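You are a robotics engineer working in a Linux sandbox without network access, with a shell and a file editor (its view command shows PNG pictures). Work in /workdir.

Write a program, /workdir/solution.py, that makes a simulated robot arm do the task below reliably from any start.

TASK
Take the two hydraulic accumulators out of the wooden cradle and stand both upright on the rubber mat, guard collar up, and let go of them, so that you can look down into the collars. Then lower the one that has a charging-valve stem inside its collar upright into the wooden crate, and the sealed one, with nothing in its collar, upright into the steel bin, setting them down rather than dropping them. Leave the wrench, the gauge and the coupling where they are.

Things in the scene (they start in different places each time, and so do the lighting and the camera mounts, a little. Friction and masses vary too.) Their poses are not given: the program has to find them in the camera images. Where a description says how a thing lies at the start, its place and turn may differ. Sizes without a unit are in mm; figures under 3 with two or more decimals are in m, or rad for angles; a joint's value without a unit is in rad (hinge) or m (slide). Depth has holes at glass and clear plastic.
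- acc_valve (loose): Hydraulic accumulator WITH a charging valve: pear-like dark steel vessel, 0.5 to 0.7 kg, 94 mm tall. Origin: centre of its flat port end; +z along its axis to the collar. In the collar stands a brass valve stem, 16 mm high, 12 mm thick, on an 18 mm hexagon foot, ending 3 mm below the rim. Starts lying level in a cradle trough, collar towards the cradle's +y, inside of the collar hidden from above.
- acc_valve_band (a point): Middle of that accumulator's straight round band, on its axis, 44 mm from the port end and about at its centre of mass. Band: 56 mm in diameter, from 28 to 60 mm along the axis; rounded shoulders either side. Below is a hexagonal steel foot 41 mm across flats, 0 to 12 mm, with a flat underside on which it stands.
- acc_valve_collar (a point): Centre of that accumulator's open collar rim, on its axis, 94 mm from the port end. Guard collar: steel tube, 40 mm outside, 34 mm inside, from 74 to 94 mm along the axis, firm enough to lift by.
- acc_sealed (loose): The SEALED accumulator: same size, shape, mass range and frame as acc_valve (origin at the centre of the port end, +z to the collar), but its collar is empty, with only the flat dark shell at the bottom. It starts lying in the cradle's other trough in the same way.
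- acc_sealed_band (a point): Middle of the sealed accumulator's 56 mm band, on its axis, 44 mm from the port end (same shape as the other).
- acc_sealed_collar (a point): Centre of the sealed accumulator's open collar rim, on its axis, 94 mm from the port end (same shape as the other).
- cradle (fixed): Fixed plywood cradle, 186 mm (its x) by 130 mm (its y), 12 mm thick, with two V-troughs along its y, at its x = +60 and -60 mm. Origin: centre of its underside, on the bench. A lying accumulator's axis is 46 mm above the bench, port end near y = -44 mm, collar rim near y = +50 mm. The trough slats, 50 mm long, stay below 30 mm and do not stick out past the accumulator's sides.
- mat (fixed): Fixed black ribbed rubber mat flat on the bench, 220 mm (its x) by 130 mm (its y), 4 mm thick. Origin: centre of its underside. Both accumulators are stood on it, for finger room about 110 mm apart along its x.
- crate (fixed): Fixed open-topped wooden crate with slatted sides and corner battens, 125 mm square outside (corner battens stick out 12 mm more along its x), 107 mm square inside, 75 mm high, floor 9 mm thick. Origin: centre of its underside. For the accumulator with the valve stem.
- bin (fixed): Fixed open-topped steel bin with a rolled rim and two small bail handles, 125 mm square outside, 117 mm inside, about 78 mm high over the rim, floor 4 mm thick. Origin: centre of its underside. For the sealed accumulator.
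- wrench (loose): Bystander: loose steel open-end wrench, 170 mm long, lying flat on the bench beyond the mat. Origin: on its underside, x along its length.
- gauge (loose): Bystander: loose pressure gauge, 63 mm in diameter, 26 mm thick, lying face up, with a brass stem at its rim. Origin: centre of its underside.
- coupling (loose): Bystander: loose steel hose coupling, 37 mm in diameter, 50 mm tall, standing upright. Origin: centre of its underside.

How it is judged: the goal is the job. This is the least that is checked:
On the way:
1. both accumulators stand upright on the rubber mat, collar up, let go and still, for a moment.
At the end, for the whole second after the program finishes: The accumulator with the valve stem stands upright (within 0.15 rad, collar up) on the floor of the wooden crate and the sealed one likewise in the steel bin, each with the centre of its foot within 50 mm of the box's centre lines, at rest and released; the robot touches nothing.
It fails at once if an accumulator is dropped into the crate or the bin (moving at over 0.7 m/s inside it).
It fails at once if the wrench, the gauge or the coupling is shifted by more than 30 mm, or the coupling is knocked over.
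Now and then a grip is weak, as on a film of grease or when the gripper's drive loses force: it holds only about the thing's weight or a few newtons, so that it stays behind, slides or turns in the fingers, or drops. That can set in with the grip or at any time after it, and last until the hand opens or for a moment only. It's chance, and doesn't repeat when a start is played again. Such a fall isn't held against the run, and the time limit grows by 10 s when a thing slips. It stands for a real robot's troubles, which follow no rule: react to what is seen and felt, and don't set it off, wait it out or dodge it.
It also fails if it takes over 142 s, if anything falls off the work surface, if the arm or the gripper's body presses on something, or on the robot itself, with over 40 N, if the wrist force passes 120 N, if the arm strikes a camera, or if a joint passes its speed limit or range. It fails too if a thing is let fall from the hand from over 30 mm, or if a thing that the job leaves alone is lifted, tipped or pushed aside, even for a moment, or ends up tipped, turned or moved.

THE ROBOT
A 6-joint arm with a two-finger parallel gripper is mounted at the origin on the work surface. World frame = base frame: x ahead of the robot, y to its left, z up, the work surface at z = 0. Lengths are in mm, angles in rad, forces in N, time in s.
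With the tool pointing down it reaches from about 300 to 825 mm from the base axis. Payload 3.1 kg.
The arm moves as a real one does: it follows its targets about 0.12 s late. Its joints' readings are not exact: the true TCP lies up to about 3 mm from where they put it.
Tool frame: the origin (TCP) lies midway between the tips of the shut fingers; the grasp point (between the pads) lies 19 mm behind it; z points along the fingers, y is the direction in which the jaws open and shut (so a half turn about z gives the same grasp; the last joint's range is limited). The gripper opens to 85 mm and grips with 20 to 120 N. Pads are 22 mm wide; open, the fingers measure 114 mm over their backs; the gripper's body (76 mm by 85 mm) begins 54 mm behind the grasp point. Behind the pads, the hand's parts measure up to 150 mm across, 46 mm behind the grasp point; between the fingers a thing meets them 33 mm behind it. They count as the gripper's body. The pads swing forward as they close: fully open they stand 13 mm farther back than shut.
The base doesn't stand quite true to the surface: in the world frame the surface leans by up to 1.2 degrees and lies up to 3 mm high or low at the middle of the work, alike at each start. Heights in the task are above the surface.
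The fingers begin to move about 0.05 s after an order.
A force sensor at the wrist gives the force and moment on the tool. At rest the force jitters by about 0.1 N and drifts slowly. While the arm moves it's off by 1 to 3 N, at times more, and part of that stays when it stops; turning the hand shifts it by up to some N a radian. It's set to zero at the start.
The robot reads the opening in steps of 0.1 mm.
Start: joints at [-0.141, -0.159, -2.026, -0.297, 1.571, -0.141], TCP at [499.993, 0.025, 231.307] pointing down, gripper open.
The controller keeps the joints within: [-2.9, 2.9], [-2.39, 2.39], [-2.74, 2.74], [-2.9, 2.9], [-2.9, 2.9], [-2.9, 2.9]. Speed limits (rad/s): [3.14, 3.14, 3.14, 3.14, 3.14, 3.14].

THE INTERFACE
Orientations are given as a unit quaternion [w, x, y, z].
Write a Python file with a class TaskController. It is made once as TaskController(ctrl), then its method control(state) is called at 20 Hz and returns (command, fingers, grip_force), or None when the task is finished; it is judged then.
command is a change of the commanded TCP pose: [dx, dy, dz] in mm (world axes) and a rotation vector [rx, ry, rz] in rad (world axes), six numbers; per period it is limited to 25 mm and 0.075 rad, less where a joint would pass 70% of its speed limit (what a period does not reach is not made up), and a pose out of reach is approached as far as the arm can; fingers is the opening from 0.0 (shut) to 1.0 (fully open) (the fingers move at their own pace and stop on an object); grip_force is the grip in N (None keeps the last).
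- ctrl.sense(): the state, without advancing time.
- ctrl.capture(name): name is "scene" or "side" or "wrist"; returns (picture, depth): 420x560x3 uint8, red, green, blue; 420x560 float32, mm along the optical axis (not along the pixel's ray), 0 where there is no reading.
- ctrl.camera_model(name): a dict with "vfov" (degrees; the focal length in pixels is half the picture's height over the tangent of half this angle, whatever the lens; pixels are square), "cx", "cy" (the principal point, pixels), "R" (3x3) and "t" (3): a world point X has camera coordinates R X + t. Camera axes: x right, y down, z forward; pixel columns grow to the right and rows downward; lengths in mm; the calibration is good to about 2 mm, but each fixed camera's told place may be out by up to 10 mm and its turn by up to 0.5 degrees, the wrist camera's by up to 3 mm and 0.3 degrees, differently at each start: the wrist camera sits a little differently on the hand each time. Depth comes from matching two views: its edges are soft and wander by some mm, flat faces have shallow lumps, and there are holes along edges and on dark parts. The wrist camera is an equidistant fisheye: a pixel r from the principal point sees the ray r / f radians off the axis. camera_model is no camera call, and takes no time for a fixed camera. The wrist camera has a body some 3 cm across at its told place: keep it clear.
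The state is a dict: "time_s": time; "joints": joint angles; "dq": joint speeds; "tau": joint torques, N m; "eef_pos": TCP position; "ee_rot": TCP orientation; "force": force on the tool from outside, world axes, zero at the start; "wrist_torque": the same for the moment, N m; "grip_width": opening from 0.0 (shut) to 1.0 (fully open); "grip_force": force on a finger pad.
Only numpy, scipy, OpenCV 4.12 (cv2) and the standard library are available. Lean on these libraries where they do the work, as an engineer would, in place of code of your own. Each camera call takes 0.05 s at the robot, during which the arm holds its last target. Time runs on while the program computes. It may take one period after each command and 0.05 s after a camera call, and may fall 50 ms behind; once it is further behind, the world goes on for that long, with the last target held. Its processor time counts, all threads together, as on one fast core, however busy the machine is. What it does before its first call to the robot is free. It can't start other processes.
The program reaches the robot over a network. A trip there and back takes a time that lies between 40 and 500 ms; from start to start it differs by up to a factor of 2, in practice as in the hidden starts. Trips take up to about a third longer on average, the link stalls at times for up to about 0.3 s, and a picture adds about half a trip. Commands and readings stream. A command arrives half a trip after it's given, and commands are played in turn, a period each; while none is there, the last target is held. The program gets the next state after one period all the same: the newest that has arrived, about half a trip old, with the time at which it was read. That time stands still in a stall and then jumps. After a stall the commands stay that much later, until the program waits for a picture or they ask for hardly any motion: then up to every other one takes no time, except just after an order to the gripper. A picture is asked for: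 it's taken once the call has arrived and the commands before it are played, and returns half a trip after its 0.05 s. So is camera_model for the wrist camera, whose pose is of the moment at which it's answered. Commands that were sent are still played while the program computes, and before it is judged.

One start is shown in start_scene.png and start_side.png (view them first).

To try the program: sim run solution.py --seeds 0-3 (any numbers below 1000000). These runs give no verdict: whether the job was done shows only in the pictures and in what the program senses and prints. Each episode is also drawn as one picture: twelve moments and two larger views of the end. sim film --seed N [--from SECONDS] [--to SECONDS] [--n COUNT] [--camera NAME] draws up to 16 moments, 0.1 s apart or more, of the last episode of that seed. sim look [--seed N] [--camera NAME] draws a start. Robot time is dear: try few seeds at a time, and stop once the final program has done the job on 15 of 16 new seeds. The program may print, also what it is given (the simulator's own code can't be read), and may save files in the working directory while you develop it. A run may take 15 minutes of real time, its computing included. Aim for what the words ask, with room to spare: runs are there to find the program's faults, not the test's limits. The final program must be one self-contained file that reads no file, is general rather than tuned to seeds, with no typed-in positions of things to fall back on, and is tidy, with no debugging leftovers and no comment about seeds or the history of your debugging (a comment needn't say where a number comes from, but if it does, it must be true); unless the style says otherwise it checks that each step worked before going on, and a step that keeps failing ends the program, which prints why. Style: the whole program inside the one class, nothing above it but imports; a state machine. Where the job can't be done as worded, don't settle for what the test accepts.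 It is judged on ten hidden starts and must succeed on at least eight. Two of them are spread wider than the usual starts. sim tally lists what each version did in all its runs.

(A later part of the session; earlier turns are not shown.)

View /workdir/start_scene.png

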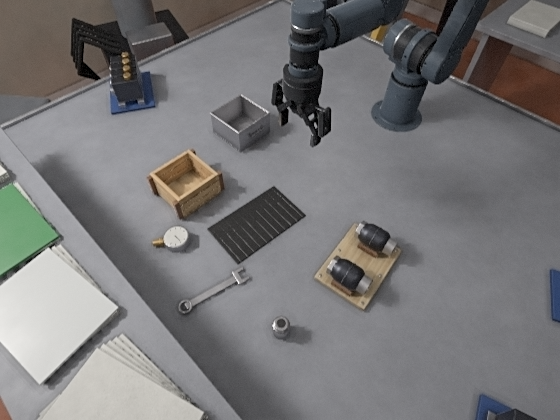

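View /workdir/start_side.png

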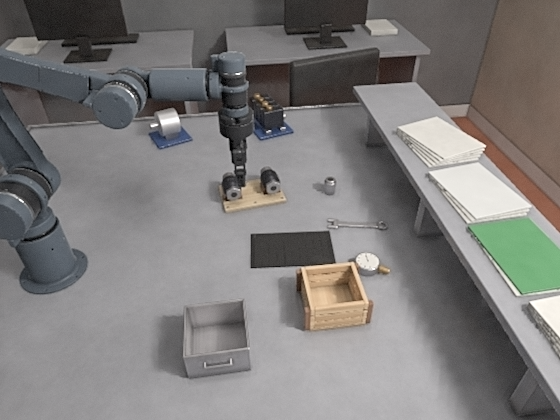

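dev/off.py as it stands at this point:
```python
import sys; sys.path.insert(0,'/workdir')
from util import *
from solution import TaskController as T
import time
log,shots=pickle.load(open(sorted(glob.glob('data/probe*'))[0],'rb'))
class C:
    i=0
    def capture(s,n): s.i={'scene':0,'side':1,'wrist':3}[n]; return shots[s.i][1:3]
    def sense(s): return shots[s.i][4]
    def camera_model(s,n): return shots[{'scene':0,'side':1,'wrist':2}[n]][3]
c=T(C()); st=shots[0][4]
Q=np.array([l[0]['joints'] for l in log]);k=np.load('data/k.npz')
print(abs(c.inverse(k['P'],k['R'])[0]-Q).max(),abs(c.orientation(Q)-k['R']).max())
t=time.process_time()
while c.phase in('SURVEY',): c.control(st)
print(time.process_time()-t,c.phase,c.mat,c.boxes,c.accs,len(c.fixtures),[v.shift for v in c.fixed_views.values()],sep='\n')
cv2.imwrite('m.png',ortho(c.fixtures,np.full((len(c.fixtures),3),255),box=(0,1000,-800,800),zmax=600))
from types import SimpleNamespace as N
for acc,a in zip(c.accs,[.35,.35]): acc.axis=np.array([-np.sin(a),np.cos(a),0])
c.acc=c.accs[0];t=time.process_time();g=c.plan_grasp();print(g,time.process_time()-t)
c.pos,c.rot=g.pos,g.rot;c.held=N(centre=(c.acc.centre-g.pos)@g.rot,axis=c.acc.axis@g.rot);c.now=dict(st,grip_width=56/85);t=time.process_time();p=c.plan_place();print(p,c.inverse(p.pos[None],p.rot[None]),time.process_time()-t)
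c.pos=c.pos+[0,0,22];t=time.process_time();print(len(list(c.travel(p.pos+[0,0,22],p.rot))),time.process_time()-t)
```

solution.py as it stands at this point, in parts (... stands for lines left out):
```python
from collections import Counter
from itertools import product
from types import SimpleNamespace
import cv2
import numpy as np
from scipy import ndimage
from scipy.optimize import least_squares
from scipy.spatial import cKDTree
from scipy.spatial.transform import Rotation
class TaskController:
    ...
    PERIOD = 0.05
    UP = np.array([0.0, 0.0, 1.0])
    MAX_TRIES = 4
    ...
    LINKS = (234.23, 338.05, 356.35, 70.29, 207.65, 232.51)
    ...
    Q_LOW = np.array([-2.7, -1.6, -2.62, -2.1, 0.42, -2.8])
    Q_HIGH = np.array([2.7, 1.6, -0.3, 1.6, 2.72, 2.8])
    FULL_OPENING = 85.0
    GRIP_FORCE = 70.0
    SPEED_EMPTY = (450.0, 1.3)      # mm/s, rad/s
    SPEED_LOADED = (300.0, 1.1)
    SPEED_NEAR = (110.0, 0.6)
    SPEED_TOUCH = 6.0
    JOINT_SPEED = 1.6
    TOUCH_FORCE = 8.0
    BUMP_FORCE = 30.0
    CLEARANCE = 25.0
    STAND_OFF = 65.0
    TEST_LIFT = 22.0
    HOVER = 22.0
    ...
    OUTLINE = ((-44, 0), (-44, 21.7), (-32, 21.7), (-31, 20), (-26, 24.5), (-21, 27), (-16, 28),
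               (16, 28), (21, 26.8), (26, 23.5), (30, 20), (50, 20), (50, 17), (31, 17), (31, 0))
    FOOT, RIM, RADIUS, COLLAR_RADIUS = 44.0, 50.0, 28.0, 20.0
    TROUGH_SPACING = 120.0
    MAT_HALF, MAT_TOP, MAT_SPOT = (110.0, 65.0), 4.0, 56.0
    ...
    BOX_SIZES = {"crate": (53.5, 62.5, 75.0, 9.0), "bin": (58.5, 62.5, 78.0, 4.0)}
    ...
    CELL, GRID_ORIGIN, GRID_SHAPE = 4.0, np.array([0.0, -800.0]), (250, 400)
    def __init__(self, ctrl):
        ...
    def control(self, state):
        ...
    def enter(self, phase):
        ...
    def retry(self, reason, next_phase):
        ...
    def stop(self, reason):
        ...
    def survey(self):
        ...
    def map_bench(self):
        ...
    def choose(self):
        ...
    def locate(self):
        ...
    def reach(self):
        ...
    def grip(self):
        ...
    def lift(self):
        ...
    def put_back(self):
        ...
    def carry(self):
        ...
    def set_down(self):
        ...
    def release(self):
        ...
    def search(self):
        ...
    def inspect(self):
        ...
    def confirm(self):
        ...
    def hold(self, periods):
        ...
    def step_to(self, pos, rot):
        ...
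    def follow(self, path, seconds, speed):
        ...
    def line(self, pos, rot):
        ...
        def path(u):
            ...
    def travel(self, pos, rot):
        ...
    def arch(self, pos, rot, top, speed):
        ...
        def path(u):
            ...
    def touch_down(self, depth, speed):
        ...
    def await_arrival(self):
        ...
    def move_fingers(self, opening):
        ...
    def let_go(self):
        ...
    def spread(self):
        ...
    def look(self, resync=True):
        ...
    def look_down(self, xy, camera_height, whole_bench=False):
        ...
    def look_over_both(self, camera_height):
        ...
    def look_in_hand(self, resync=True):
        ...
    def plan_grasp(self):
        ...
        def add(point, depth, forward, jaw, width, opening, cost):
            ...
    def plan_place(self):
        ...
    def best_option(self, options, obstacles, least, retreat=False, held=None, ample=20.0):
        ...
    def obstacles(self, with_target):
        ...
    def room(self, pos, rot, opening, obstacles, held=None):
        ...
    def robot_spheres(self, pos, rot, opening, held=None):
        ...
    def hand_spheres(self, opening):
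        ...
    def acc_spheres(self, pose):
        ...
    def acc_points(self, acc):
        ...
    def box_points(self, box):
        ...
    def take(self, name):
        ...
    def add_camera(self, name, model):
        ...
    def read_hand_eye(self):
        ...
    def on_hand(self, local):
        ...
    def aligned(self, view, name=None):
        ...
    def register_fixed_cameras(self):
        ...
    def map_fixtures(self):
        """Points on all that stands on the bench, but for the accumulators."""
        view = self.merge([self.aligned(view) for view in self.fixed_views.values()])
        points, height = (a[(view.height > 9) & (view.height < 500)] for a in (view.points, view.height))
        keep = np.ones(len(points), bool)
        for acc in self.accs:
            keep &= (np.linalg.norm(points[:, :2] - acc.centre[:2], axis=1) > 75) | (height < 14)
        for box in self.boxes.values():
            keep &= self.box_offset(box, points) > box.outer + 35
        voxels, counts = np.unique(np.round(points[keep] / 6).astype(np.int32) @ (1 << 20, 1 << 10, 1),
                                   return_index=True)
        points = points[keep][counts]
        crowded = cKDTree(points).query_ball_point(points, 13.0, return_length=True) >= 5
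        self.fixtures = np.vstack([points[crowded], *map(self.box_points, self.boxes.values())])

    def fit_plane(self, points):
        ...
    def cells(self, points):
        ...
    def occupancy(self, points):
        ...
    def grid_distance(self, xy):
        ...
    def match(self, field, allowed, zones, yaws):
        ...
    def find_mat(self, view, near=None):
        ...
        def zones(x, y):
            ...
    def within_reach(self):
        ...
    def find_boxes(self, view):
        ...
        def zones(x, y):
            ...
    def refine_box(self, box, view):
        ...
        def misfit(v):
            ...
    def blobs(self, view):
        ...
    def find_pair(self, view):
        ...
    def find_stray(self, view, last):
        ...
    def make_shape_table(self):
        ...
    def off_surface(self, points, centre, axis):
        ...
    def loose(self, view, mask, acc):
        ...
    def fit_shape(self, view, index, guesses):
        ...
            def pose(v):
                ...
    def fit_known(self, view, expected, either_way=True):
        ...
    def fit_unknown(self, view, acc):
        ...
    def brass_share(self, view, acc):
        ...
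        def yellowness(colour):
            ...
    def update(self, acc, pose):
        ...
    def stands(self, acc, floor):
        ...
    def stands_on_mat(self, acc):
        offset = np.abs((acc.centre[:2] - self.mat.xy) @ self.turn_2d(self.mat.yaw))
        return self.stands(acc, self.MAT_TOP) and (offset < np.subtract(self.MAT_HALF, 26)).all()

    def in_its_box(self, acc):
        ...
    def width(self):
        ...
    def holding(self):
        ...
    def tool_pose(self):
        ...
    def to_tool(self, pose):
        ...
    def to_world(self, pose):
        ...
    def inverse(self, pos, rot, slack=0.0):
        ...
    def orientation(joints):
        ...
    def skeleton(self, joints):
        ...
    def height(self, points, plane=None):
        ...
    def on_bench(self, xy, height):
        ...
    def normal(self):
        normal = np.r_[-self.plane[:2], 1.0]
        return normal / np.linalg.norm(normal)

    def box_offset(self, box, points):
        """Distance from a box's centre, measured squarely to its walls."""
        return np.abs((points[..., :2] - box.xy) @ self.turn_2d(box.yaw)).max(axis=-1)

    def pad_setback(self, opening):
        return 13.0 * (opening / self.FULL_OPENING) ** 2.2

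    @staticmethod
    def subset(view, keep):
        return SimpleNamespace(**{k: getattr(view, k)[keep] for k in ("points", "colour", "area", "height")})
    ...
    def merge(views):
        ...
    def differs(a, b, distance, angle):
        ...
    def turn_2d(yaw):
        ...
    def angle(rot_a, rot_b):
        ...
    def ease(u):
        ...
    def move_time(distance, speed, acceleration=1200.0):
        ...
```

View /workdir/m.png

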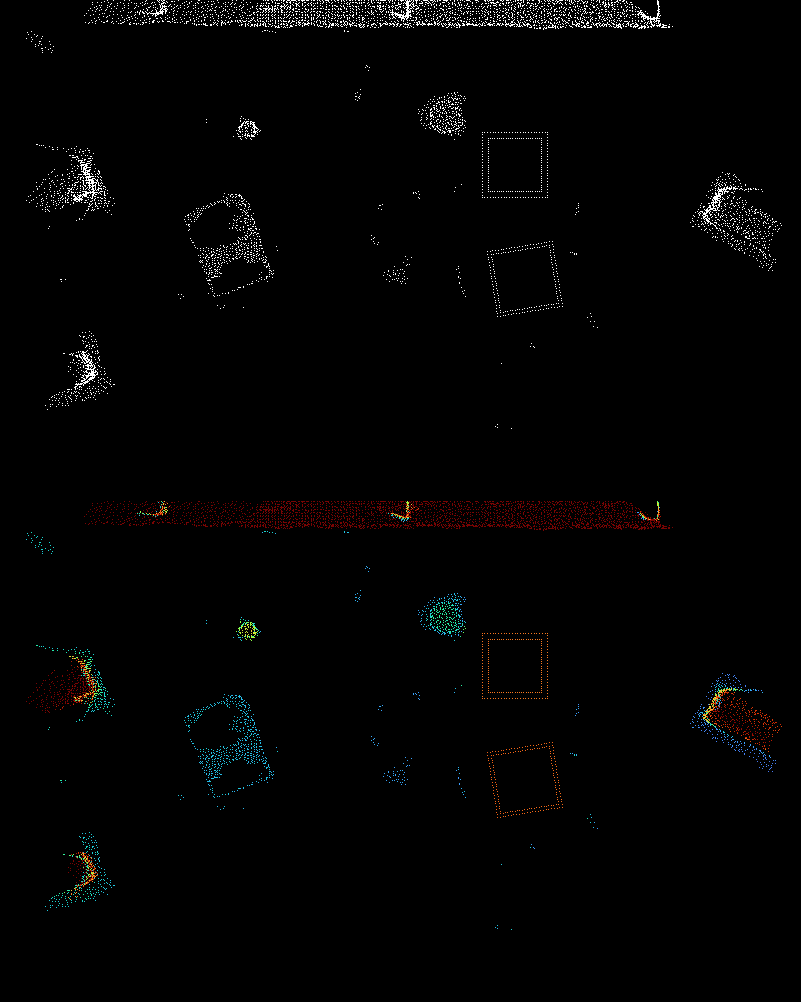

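```bash
cd /workdir; python3 - <<'E'
s=open('solution.py').read()
old=s[s.index("        points, height = (a[(view.height > 9)"):s.index("        crowded = cKDTree")]
new='''        view = self.subset(view, (view.height > 10) & (view.height < 500))
        points, height = view.points, view.height
        keep = (self.mat_margin(points) < -15) | (height > 20)
        for acc in self.accs:
            keep &= (np.linalg.norm(points[:, :2] - acc.centre[:2], axis=1) > 75) | (height < 14)
        for box in self.boxes.values():
            keep &= self.box_offset(box, points) > box.outer + 35
        voxels = np.round(points[keep] / 6).astype(int) @ (1 << 20, 1 << 10, 1)
        points = points[keep][np.unique(voxels, return_index=True)[1]]
'''
s=s.replace(old,new)
s=s.replace('''        offset = np.abs((acc.centre[:2] - self.mat.xy) @ self.turn_2d(self.mat.yaw))
        return self.stands(acc, self.MAT_TOP) and (offset < np.subtract(self.MAT_HALF, 26)).all()
''','''        return self.stands(acc, self.MAT_TOP) and self.mat_margin(acc.centre) > 26
''')
s=s.replace('''    def pad_setback(''','''    def mat_margin(self, points):
        """How far inside the mat's edge the points lie."""
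        offset = np.abs((points[..., :2] - self.mat.xy) @ self.turn_2d(self.mat.yaw))
        return (self.MAT_HALF - offset).min(axis=-1)

    def pad_setback(''')
open('solution.py','w').write(s)
E
OMP_NUM_THREADS=1 python3 dev/off.py | tail -5
cat > dev/go.sh <<'E'
cd /workdir; cat solution.py dev/wrap.py > dev/traced.py; sim run dev/traced.py --seeds $1
E
sh dev/go.sh 1; cat data/run_001*.txt
```

```text
       [-0.643,  0.   , -0.766]]), start=array([559.307, 397.959,  89.272]), width=56.0, opening=85.0, cost=np.float64(0.0)) 0.01151150599999995
namespace(pos=array([583.115,  33.499,  39.342]), rot=array([[-0.153,  0.971, -0.181],
       [ 0.616,  0.237,  0.751],
       [ 0.772,  0.004, -0.635]]), axis=array([-0.001, -0.01 ,  1.   ]), height=48.0, opening=85.0, cost=0) (array([[-0.332,  0.568, -1.663, -0.081,  2.28 , -2.364]]), array([ True])) 0.005335501999999881
60 0.014682304000000146
seed 1: ran (115.28 s, 3.77 s of it while the program computed)
  peaks (forces smoothed over 0.04 s; joint_speed as a share of its limit): {'wrist_N': 41.87, 'joint_speed': 0.35}
  printed:
    brass 0.00
    brass 0.42
    68.5 s, LIFT: the accumulator slipped on lifting; going on with PUT_BACK
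    Done at 113.6 s: valve in the crate, sealed one in the bin.
    /workdir/data/run_001_556
seed 1 drawn, picture: /workdir/pics/film_2_1.png
1 run
0.0 SURVEY   cpu 0.0
2.0 MAP w85.0 f0 [-0.01  0.06  0.03] cpu 0.0
4.5 CHOOSE w85.0 f0 [0.03 0.16 0.14] cpu 0.8
4.8 LOCATE w85.0 f0 [ 0.    0.05 -0.06] cpu 1.0
      fit n=5991 area=2271 (array([557.47, 365.26,  50.16]), array([-0.33,  0.94,  0.01]), 0.92, 0.99)
      fit n=7313 area=3517 (array([446.39, 319.95,  49.75]), array([-0.36,  0.93, -0.  ]), 0.57, 1.0)
7.8 CHOOSE w85.0 f0 [-0.18  0.4   0.65] cpu 1.0
8.1 REACH w85.0 f0 [0.04 0.36 0.24] cpu 1.2
   grasp (array([449.87, 310.87,  38.09]), array([ 0.23, -0.6 , -0.77]), np.float64(0.0), array([ 0.73,  0.47, -1.92, -0.53,  0.93, -1.11]))
      fit n=8391 area=2300 (array([446.07, 324.59,  51.75]), array([-0.31,  0.95,  0.05]), 2.37, 0.89)
      fit n=7874 area=2155 (array([446.59, 324.62,  52.25]), array([-0.35,  0.94,  0.  ]), 1.08, 0.95)
   grasp (array([450.04, 315.53,  40.58]), array([ 0.23, -0.6 , -0.77]), np.float64(0.0), array([ 0.74,  0.47, -1.9 , -0.51,  0.93, -1.1 ]))
10.8 GRIP w85.0 f0 [-0.    0.7  -0.15] cpu 1.2
13.3 LIFT w53.8 f78 [4.47 3.41 1.54] cpu 1.3
      fit n=11290 area=1442 (array([446.08, 322.23,  73.01]), array([-0.35,  0.94,  0.  ]), 1.94, 0.9)
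      fit n=10773 area=1382 (array([446.06, 322.21,  72.86]), array([-0.35,  0.94,  0.01]), 1.26, 0.94)
   inhand (array([ -0.53,  -0.78, -14.26]), array([ 0.76, -0.  , -0.65])) exp [  1.04  -1.24 -14.64] [ 0.77 -0.   -0.64]
14.6 CARRY w53.7 f78 [ 0.13  0.72 -6.32] cpu 1.3
   place (array([583.21,  36.66,  42.24]), array([ 0.01,  0.77, -0.64]), 0, array([-0.36,  0.5 , -1.9 , -0.44,  2.38, -2.09]))
      fit n=11300 area=1446 (array([582.3 ,  25.56,  73.69]), array([-0., -0.,  1.]), 1.79, 0.9)
      fit n=10781 area=1387 (array([582.05,  25.56,  73.63]), array([ 0., -0.,  1.]), 1.1, 0.95)
   inhand (array([ -0.92,  -1.03, -14.38]), array([ 0.77,  0.01, -0.64])) exp [  1.04  -1.24 -14.64] [ 0.77 -0.   -0.64]
18.7 SET_DOWN w53.7 f78 [ 0.07 -0.21 -5.88] cpu 1.4
   touch True after 7.3
      fit n=11384 area=1459 (array([584.28,  26.27,  49.66]), array([-0., -0.,  1.]), 1.79, 0.9)
      fit n=10913 area=1405 (array([584.25,  26.37,  49.67]), array([-0.  , -0.01,  1.  ]), 1.16, 0.94)
   inhand (array([ -0.66,  -1.  , -14.44]), array([ 0.77,  0.  , -0.64])) exp [  1.04  -1.24 -14.64] [ 0.77 -0.   -0.64]
22.9 RELEASE w53.8 f79 [-4.36 -0.59 10.29] cpu 1.5
      fit n=7209 area=2199 (array([583.94,  26.03,  49.82]), array([-0.,  0.,  1.]), 1.35, 0.94)
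      fit n=6975 area=2134 (array([584.05,  26.1 ,  49.93]), array([-0.01,  0.  ,  1.  ]), 0.92, 0.96)
25.4 CHOOSE w83.8 f0 [0.23 0.23 0.25] cpu 1.5
25.5 REACH w83.8 f0 [0.18 0.19 0.05] cpu 1.6
   grasp (array([560.67, 356.08,  38.5 ]), array([ 0.21, -0.6 , -0.77]), np.float64(0.0), array([ 0.67,  0.73, -1.49, -0.38,  0.92, -1.14]))
      fit n=8189 area=2384 (array([558.55, 368.82,  52.9 ]), array([-0.34,  0.94,  0.08]), 1.27, 0.96)
      fit n=8038 area=2329 (array([558.49, 368.86,  52.97]), array([-0.33,  0.94,  0.07]), 0.89, 0.99)
   grasp (array([561.66, 359.66,  41.3 ]), array([ 0.21, -0.61, -0.77]), np.float64(0.0), array([ 0.67,  0.73, -1.47, -0.36,  0.92, -1.14]))
29.1 GRIP w85.0 f0 [ 0.2   0.69 -0.13] cpu 1.6
31.5 LIFT w53.8 f75 [2.43 0.75 2.23] cpu 1.7
      fit n=13015 area=1678 (array([556.33, 369.18,  71.73]), array([-0.33,  0.94, -0.01]), 0.44, 0.99)
      fit n=12935 area=1660 (array([556.31, 369.2 ,  71.68]), array([-0.33,  0.94, -0.01]), 0.32, 1.0)
   inhand (array([  1.82,  -0.98, -14.49]), array([ 0.77, -0.  , -0.63])) exp [  1.14  -0.89 -14.88] [ 0.76  0.   -0.64]
32.9 CARRY w53.5 f80 [-0.03  0.66 -5.63] cpu 1.7
   place (array([471.08,  44.59,  41.83]), array([ 0.  ,  0.77, -0.64]), 0, array([-0.42,  0.23, -2.25, -0.46,  2.35, -2.18]))
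      fit n=12864 area=1655 (array([471.28,  33.43,  76.43]), array([-0.01,  0.02,  1.  ]), 0.34, 1.0)
      fit n=12864 area=1655 (array([471.28,  33.43,  76.43]), array([-0.01,  0.02,  1.  ]), 0.34, 1.0)
   inhand (array([  1.54,  -0.95, -14.67]), array([ 0.78, -0.  , -0.63])) exp [  1.14  -0.89 -14.88] [ 0.76  0.   -0.64]
37.0 SET_DOWN w53.5 f80 [ 0.01 -0.01 -5.56] cpu 1.8
   touch True after 8.2
      fit n=12812 area=1645 (array([471.1 ,  35.92,  49.52]), array([-0.01,  0.  ,  1.  ]), 0.33, 1.0)
      fit n=12812 area=1645 (array([471.1 ,  35.92,  49.52]), array([-0.01,  0.  ,  1.  ]), 0.33, 1.0)
   inhand (array([  1.64,  -0.87, -14.58]), array([ 0.77, -0.01, -0.63])) exp [  1.14  -0.89 -14.88] [ 0.76  0.   -0.64]
41.5 RELEASE w53.5 f81 [4.29 0.19 3.2 ] cpu 1.8
      fit n=7687 area=2318 (array([469.07,  34.34,  49.6 ]), array([-0.,  0.,  1.]), 0.38, 1.0)
      fit n=7687 area=2318 (array([469.07,  34.34,  49.6 ]), array([-0.,  0.,  1.]), 0.38, 1.0)
44.0 CHOOSE w83.5 f0 [0.02 0.11 0.5 ] cpu 1.9
44.1 INSPECT w83.5 f0 [0.16 0.11 0.39] cpu 2.0
      fit n=3521 area=1430 (array([470.12,  34.3 ,  50.17]), array([-0.  , -0.01,  1.  ]), 0.7, 0.99)
      fit n=3521 area=1430 (array([470.11,  34.3 ,  50.17]), array([-0.  , -0.01,  1.  ]), 0.7, 0.99)
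      fit n=3506 area=1706 (array([584.73,  25.56,  51.05]), array([0.  , 0.01, 1.  ]), 1.53, 0.94)
      fit n=3433 area=1673 (array([584.76,  25.57,  51.02]), array([0.  , 0.01, 1.  ]), 1.28, 0.95)
   brass 0.0
   brass 0.4219858156028369
46.6 CHOOSE w85.0 f0 [-0.09  0.27  0.35] cpu 2.0
46.8 REACH w85.0 f0 [-0.03  0.28  0.23] cpu 2.1
   grasp (array([470.07,  34.03,  81.69]), array([ 0.,  0., -1.]), 0.0, array([-0.08,  0.04, -2.34, -0.81,  1.57, -2.17]))
      fit n=4534 area=2059 (array([470.97,  35.12,  52.1 ]), array([-0.  , -0.01,  1.  ]), 0.51, 1.0)
      fit n=4532 area=2057 (array([470.99,  35.19,  52.07]), array([-0.  , -0.01,  1.  ]), 0.53, 0.99)
   grasp (array([470.9 ,  35.  ,  83.59]), array([ 0.,  0., -1.]), 0.0, array([-0.08,  0.03, -2.34, -0.8 ,  1.57, -2.17]))
48.5 GRIP w66.0 f0 [0.16 0.43 0.44] cpu 2.1
50.9 LIFT w37.5 f70 [-1.02  0.67  6.5 ] cpu 2.2
      fit n=7352 area=1811 (array([469.83,  34.83,  73.12]), array([-0.01, -0.  ,  1.  ]), 0.4, 1.0)
      fit n=7352 area=1811 (array([469.73,  34.78,  73.13]), array([-0.01, -0.  ,  1.  ]), 0.4, 1.0)
   inhand (array([-0.18, -0.88, 31.49]), array([ 0., -0., -1.])) exp [ 0.07 -0.68 31.86] [-0.  0. -1.]
52.3 CARRY w37.4 f71 [-0.04  0.35 -5.68] cpu 2.2
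   place (array([ 444.02, -249.65,   82.97]), array([ 0.,  0., -1.]), 0, array([-0.65,  0.14, -2.23, -0.79,  1.57, -1.76]))
      fit n=7328 area=1806 (array([ 443.4 , -252.07,   75.09]), array([-0.01,  0.01,  1.  ]), 0.36, 1.0)
      fit n=7327 area=1806 (array([ 443.4 , -252.07,   75.09]), array([-0.01,  0.01,  1.  ]), 0.36, 1.0)
   inhand (array([-0.1 , -0.68, 31.57]), array([ 0.01, -0.01, -1.  ])) exp [ 0.07 -0.68 31.86] [-0.  0. -1.]
55.7 SET_DOWN w37.4 f71 [-0.01  0.47 -5.54] cpu 2.3
   touch True after 5.9
      fit n=7320 area=1804 (array([ 445.71, -248.06,   50.47]), array([-0.02,  0.01,  1.  ]), 0.38, 1.0)
      fit n=7318 area=1804 (array([ 445.72, -248.06,   50.48]), array([-0.02,  0.01,  1.  ]), 0.42, 1.0)
   inhand (array([-0.23, -0.73, 31.42]), array([ 0.  , -0.01, -1.  ])) exp [ 0.07 -0.68 31.86] [-0.  0. -1.]
59.8 RELEASE w37.4 f72 [ 2.21 -1.36  8.48] cpu 2.3
      fit n=4378 area=2024 (array([ 445.08, -247.9 ,   50.72]), array([ 0., -0.,  1.]), 0.5, 0.99)
      fit n=4376 area=2023 (array([ 445.26, -247.98,   50.7 ]), array([-0.,  0.,  1.]), 0.49, 1.0)
62.6 CHOOSE w67.3 f0 [0.18 0.08 0.25] cpu 2.4
62.7 REACH w67.3 f0 [0.28 0.1  0.24] cpu 2.5
   grasp (array([584.76,  25.7 ,  82.54]), array([ 0.,  0., -1.]), 0.0, array([-0.08,  0.33, -1.98, -0.74,  1.57, -1.65]))
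      fit n=4187 area=1920 (array([584.47,  25.61,  52.5 ]), array([-0., -0.,  1.]), 1.57, 0.92)
      fit n=4055 area=1864 (array([584.39,  25.61,  52.45]), array([ 0., -0.,  1.]), 1.12, 0.96)
   grasp (array([584.4 ,  25.52,  83.98]), array([ 0.,  0., -1.]), 0.0, array([-0.08,  0.32, -1.98, -0.73,  1.57, -1.65]))
64.9 GRIP w66.0 f0 [0.19 0.32 0.55] cpu 2.5
67.0 LIFT w37.4 f70 [1.82 0.07 2.99] cpu 2.5
   inhand None exp [ 1.12 -0.75 32.23] [-0.  0. -1.]
68.5 PUT_BACK w0.3 f28 [-0.01 -0.31  2.01] cpu 2.5
69.5 CHOOSE w0.3 f24 [-0.67  0.18 -7.  ] cpu 2.6
69.5 LOCATE w0.3 f25 [ 0.25  1.16 -5.79] cpu 2.6
      fit n=2562 area=1235 (array([537.19,  55.08,  29.94]), array([ 0.81, -0.48, -0.34]), 1.5, 0.94)
71.2 CHOOSE w85.0 f0 [0.12 0.07 0.4 ] cpu 2.6
71.4 REACH w85.0 f0 [0.24 0.24 0.41] cpu 2.8
   grasp (array([527.24,  61.02,  20.12]), array([-0.65,  0.39, -0.65]), np.float64(1.0), array([-0.15,  0.71, -1.34,  0.34,  1.87,  0.26]))
      fit n=4729 area=1636 (array([518.62,  71.92,  34.45]), array([-0.85,  0.53,  0.01]), 0.65, 1.0)
      fit n=4729 area=1636 (array([518.63,  71.91,  34.45]), array([-0.85,  0.53,  0.01]), 0.65, 1.0)
   grasp (array([525.06,  67.89,  21.29]), array([ 0.42, -0.26, -0.87]), np.float64(1.0), array([ 0.14,  0.7 , -2.35, -1.89,  1.25, -2.52]))
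   grasp (array([525.06,  67.89,  21.29]), array([ 0.42, -0.26, -0.87]), np.float64(1.0), array([ 0.14,  0.7 , -2.35, -1.89,  1.25, -2.52]))
      fit n=8035 area=2455 (array([517.92,  69.95,  36.7 ]), array([-0.84,  0.54, -0.  ]), 1.23, 0.95)
      fit n=7713 area=2363 (array([517.92,  69.91,  36.71]), array([-0.84,  0.54, -0.  ]), 0.62, 0.99)
   grasp (array([524.31,  65.82,  23.55]), array([ 0.42, -0.27, -0.87]), np.float64(1.0), array([ 0.13,  0.69, -2.36, -1.88,  1.24, -2.51]))
80.7 GRIP w85.0 f0 [-0.31  0.57  0.32] cpu 3.0
83.0 LIFT w53.7 f78 [-2.5   4.46  5.74] cpu 3.0
      fit n=14252 area=1896 (array([517.9 ,  68.65,  57.45]), array([-0.84,  0.54,  0.  ]), 1.35, 0.93)
      fit n=13731 area=1833 (array([517.95,  68.65,  57.5 ]), array([-0.84,  0.54, -0.  ]), 0.81, 0.97)
   inhand (array([ -0.21,  -0.88, -14.03]), array([ 0.87, -0.  , -0.5 ])) exp [  0.63  -0.99 -14.3 ] [ 0.86  0.   -0.5 ]
84.4 CARRY w53.7 f76 [-0.25  0.73 -5.83] cpu 3.0
   place (array([582.92,  38.17,  44.75]), array([ 0.  ,  0.87, -0.5 ]), 0, array([-0.39,  0.54, -1.81, -0.2 ,  2.5 , -2.26]))
      fit n=14005 area=1866 (array([581.78,  25.85,  73.39]), array([-0.01, -0.  ,  1.  ]), 1.37, 0.93)
      fit n=13458 area=1799 (array([581.71,  25.79,  73.38]), array([-0., -0.,  1.]), 0.82, 0.96)
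   inhand (array([ -0.41,  -0.92, -14.06]), array([ 0.87, -0.  , -0.5 ])) exp [  0.63  -0.99 -14.3 ] [ 0.86  0.   -0.5 ]
88.3 SET_DOWN w53.7 f76 [ 0.12  0.21 -5.81] cpu 3.1
   touch True after 9.3
      fit n=14026 area=1867 (array([584.58,  25.75,  49.23]), array([-0.02, -0.  ,  1.  ]), 1.45, 0.93)
      fit n=13502 area=1803 (array([584.39,  25.78,  49.15]), array([-0.01, -0.  ,  1.  ]), 0.89, 0.96)
   inhand (array([ -0.12,  -0.99, -14.09]), array([ 0.87, -0.  , -0.5 ])) exp [  0.63  -0.99 -14.3 ] [ 0.86  0.   -0.5 ]
92.6 RELEASE w53.7 f78 [-9.88 -1.13 16.23] cpu 3.2
      fit n=8021 area=2501 (array([584.32,  25.41,  49.29]), array([-0.01, -0.01,  1.  ]), 1.01, 0.96)
      fit n=7768 area=2428 (array([584.38,  25.46,  49.31]), array([-0.01, -0.01,  1.  ]), 0.54, 0.99)
95.3 CHOOSE w83.6 f0 [0.25 0.   0.34] cpu 3.3
95.4 REACH w83.6 f0 [0.17 0.17 0.52] cpu 3.3
   grasp (array([584.15,  25.29,  80.83]), array([ 0.,  0., -1.]), 0.0, array([-0.08,  0.33, -1.98, -0.74,  1.57, -2.17]))
      fit n=4149 area=1911 (array([585.94,  24.22,  51.95]), array([-0.,  0.,  1.]), 1.44, 0.93)
      fit n=4068 area=1876 (array([585.96,  24.34,  51.82]), array([-0.,  0.,  1.]), 1.16, 0.95)
   grasp (array([585.84,  24.3 ,  83.34]), array([ 0.,  0., -1.]), 0.0, array([-0.08,  0.33, -1.98, -0.73,  1.57, -2.17]))
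98.0 GRIP w66.0 f0 [0.08 0.42 0.42] cpu 3.4
100.2 LIFT w37.5 f70 [0.68 0.39 5.2 ] cpu 3.4
      fit n=7000 area=1690 (array([584.69,  23.83,  73.2 ]), array([-0.02,  0.  ,  1.  ]), 1.79, 0.91)
      fit n=6717 area=1630 (array([584.62,  23.86,  73.11]), array([-0.01,  0.  ,  1.  ]), 1.22, 0.94)
   inhand (array([ 0.1 , -0.57, 30.66]), array([ 0.01, -0.01, -1.  ])) exp [-0.07 -0.75 31.52] [ 0.  0. -1.]
101.7 CARRY w37.4 f71 [-0.    0.58 -5.86] cpu 3.4
   place (array([ 663.36, -225.66,   88.12]), array([ 0.01,  0.  , -1.  ]), 0, array([-0.43,  0.6 , -1.55, -0.58,  1.58, -1.55]))
      fit n=7044 area=1704 (array([ 663.33, -227.18,   80.96]), array([-0.01,  0.02,  1.  ]), 1.85, 0.9)
      fit n=6763 area=1644 (array([ 663.3 , -227.18,   80.97]), array([-0.01,  0.02,  1.  ]), 1.26, 0.94)
   inhand (array([-0.04, -0.47, 30.63]), array([ 0.01, -0.02, -1.  ])) exp [-0.07 -0.75 31.52] [ 0.  0. -1.]
104.8 SET_DOWN w37.4 f71 [ 0.33  0.22 -6.11] cpu 3.5
   touch True after 6.7
      fit n=7068 area=1710 (array([ 665.42, -224.56,   56.04]), array([-0.02,  0.01,  1.  ]), 1.77, 0.91)
      fit n=6789 area=1651 (array([ 665.35, -224.47,   55.84]), array([-0.02,  0.01,  1.  ]), 1.22, 0.94)
   inhand (array([-0.01, -0.75, 30.5 ]), array([ 0.01, -0.01, -1.  ])) exp [-0.07 -0.75 31.52] [ 0.  0. -1.]
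108.9 RELEASE w37.4 f73 [ 1.21 -0.47 13.6 ] cpu 3.6
      fit n=4160 area=1902 (array([ 665.16, -225.19,   55.82]), array([-0.,  0.,  1.]), 1.68, 0.92)
      fit n=4033 area=1846 (array([ 664.93, -225.11,   55.74]), array([0., 0., 1.]), 1.22, 0.95)
111.5 CHOOSE w67.3 f0 [0.43 0.02 0.18] cpu 3.7
111.6 CONFIRM w67.3 f0 [0.36 0.24 0.31] cpu 3.7
      fit n=2028 area=2172 (array([ 444.54, -247.29,   49.26]), array([-0.  , -0.02,  1.  ]), 1.02, 0.97)
      fit n=2027 area=2170 (array([ 444.54, -247.3 ,   49.26]), array([-0.  , -0.02,  1.  ]), 1.03, 0.97)
      fit n=1873 area=1487 (array([ 665.25, -222.19,   54.89]), array([-0.,  0.,  1.]), 2.15, 0.9)
      fit n=1800 area=1433 (array([ 665.28, -222.19,   54.79]), array([-0.,  0.,  1.]), 1.61, 0.94)
113.6 DONE w85.0 f0 [0.24 0.07 0.44] cpu 3.8
```

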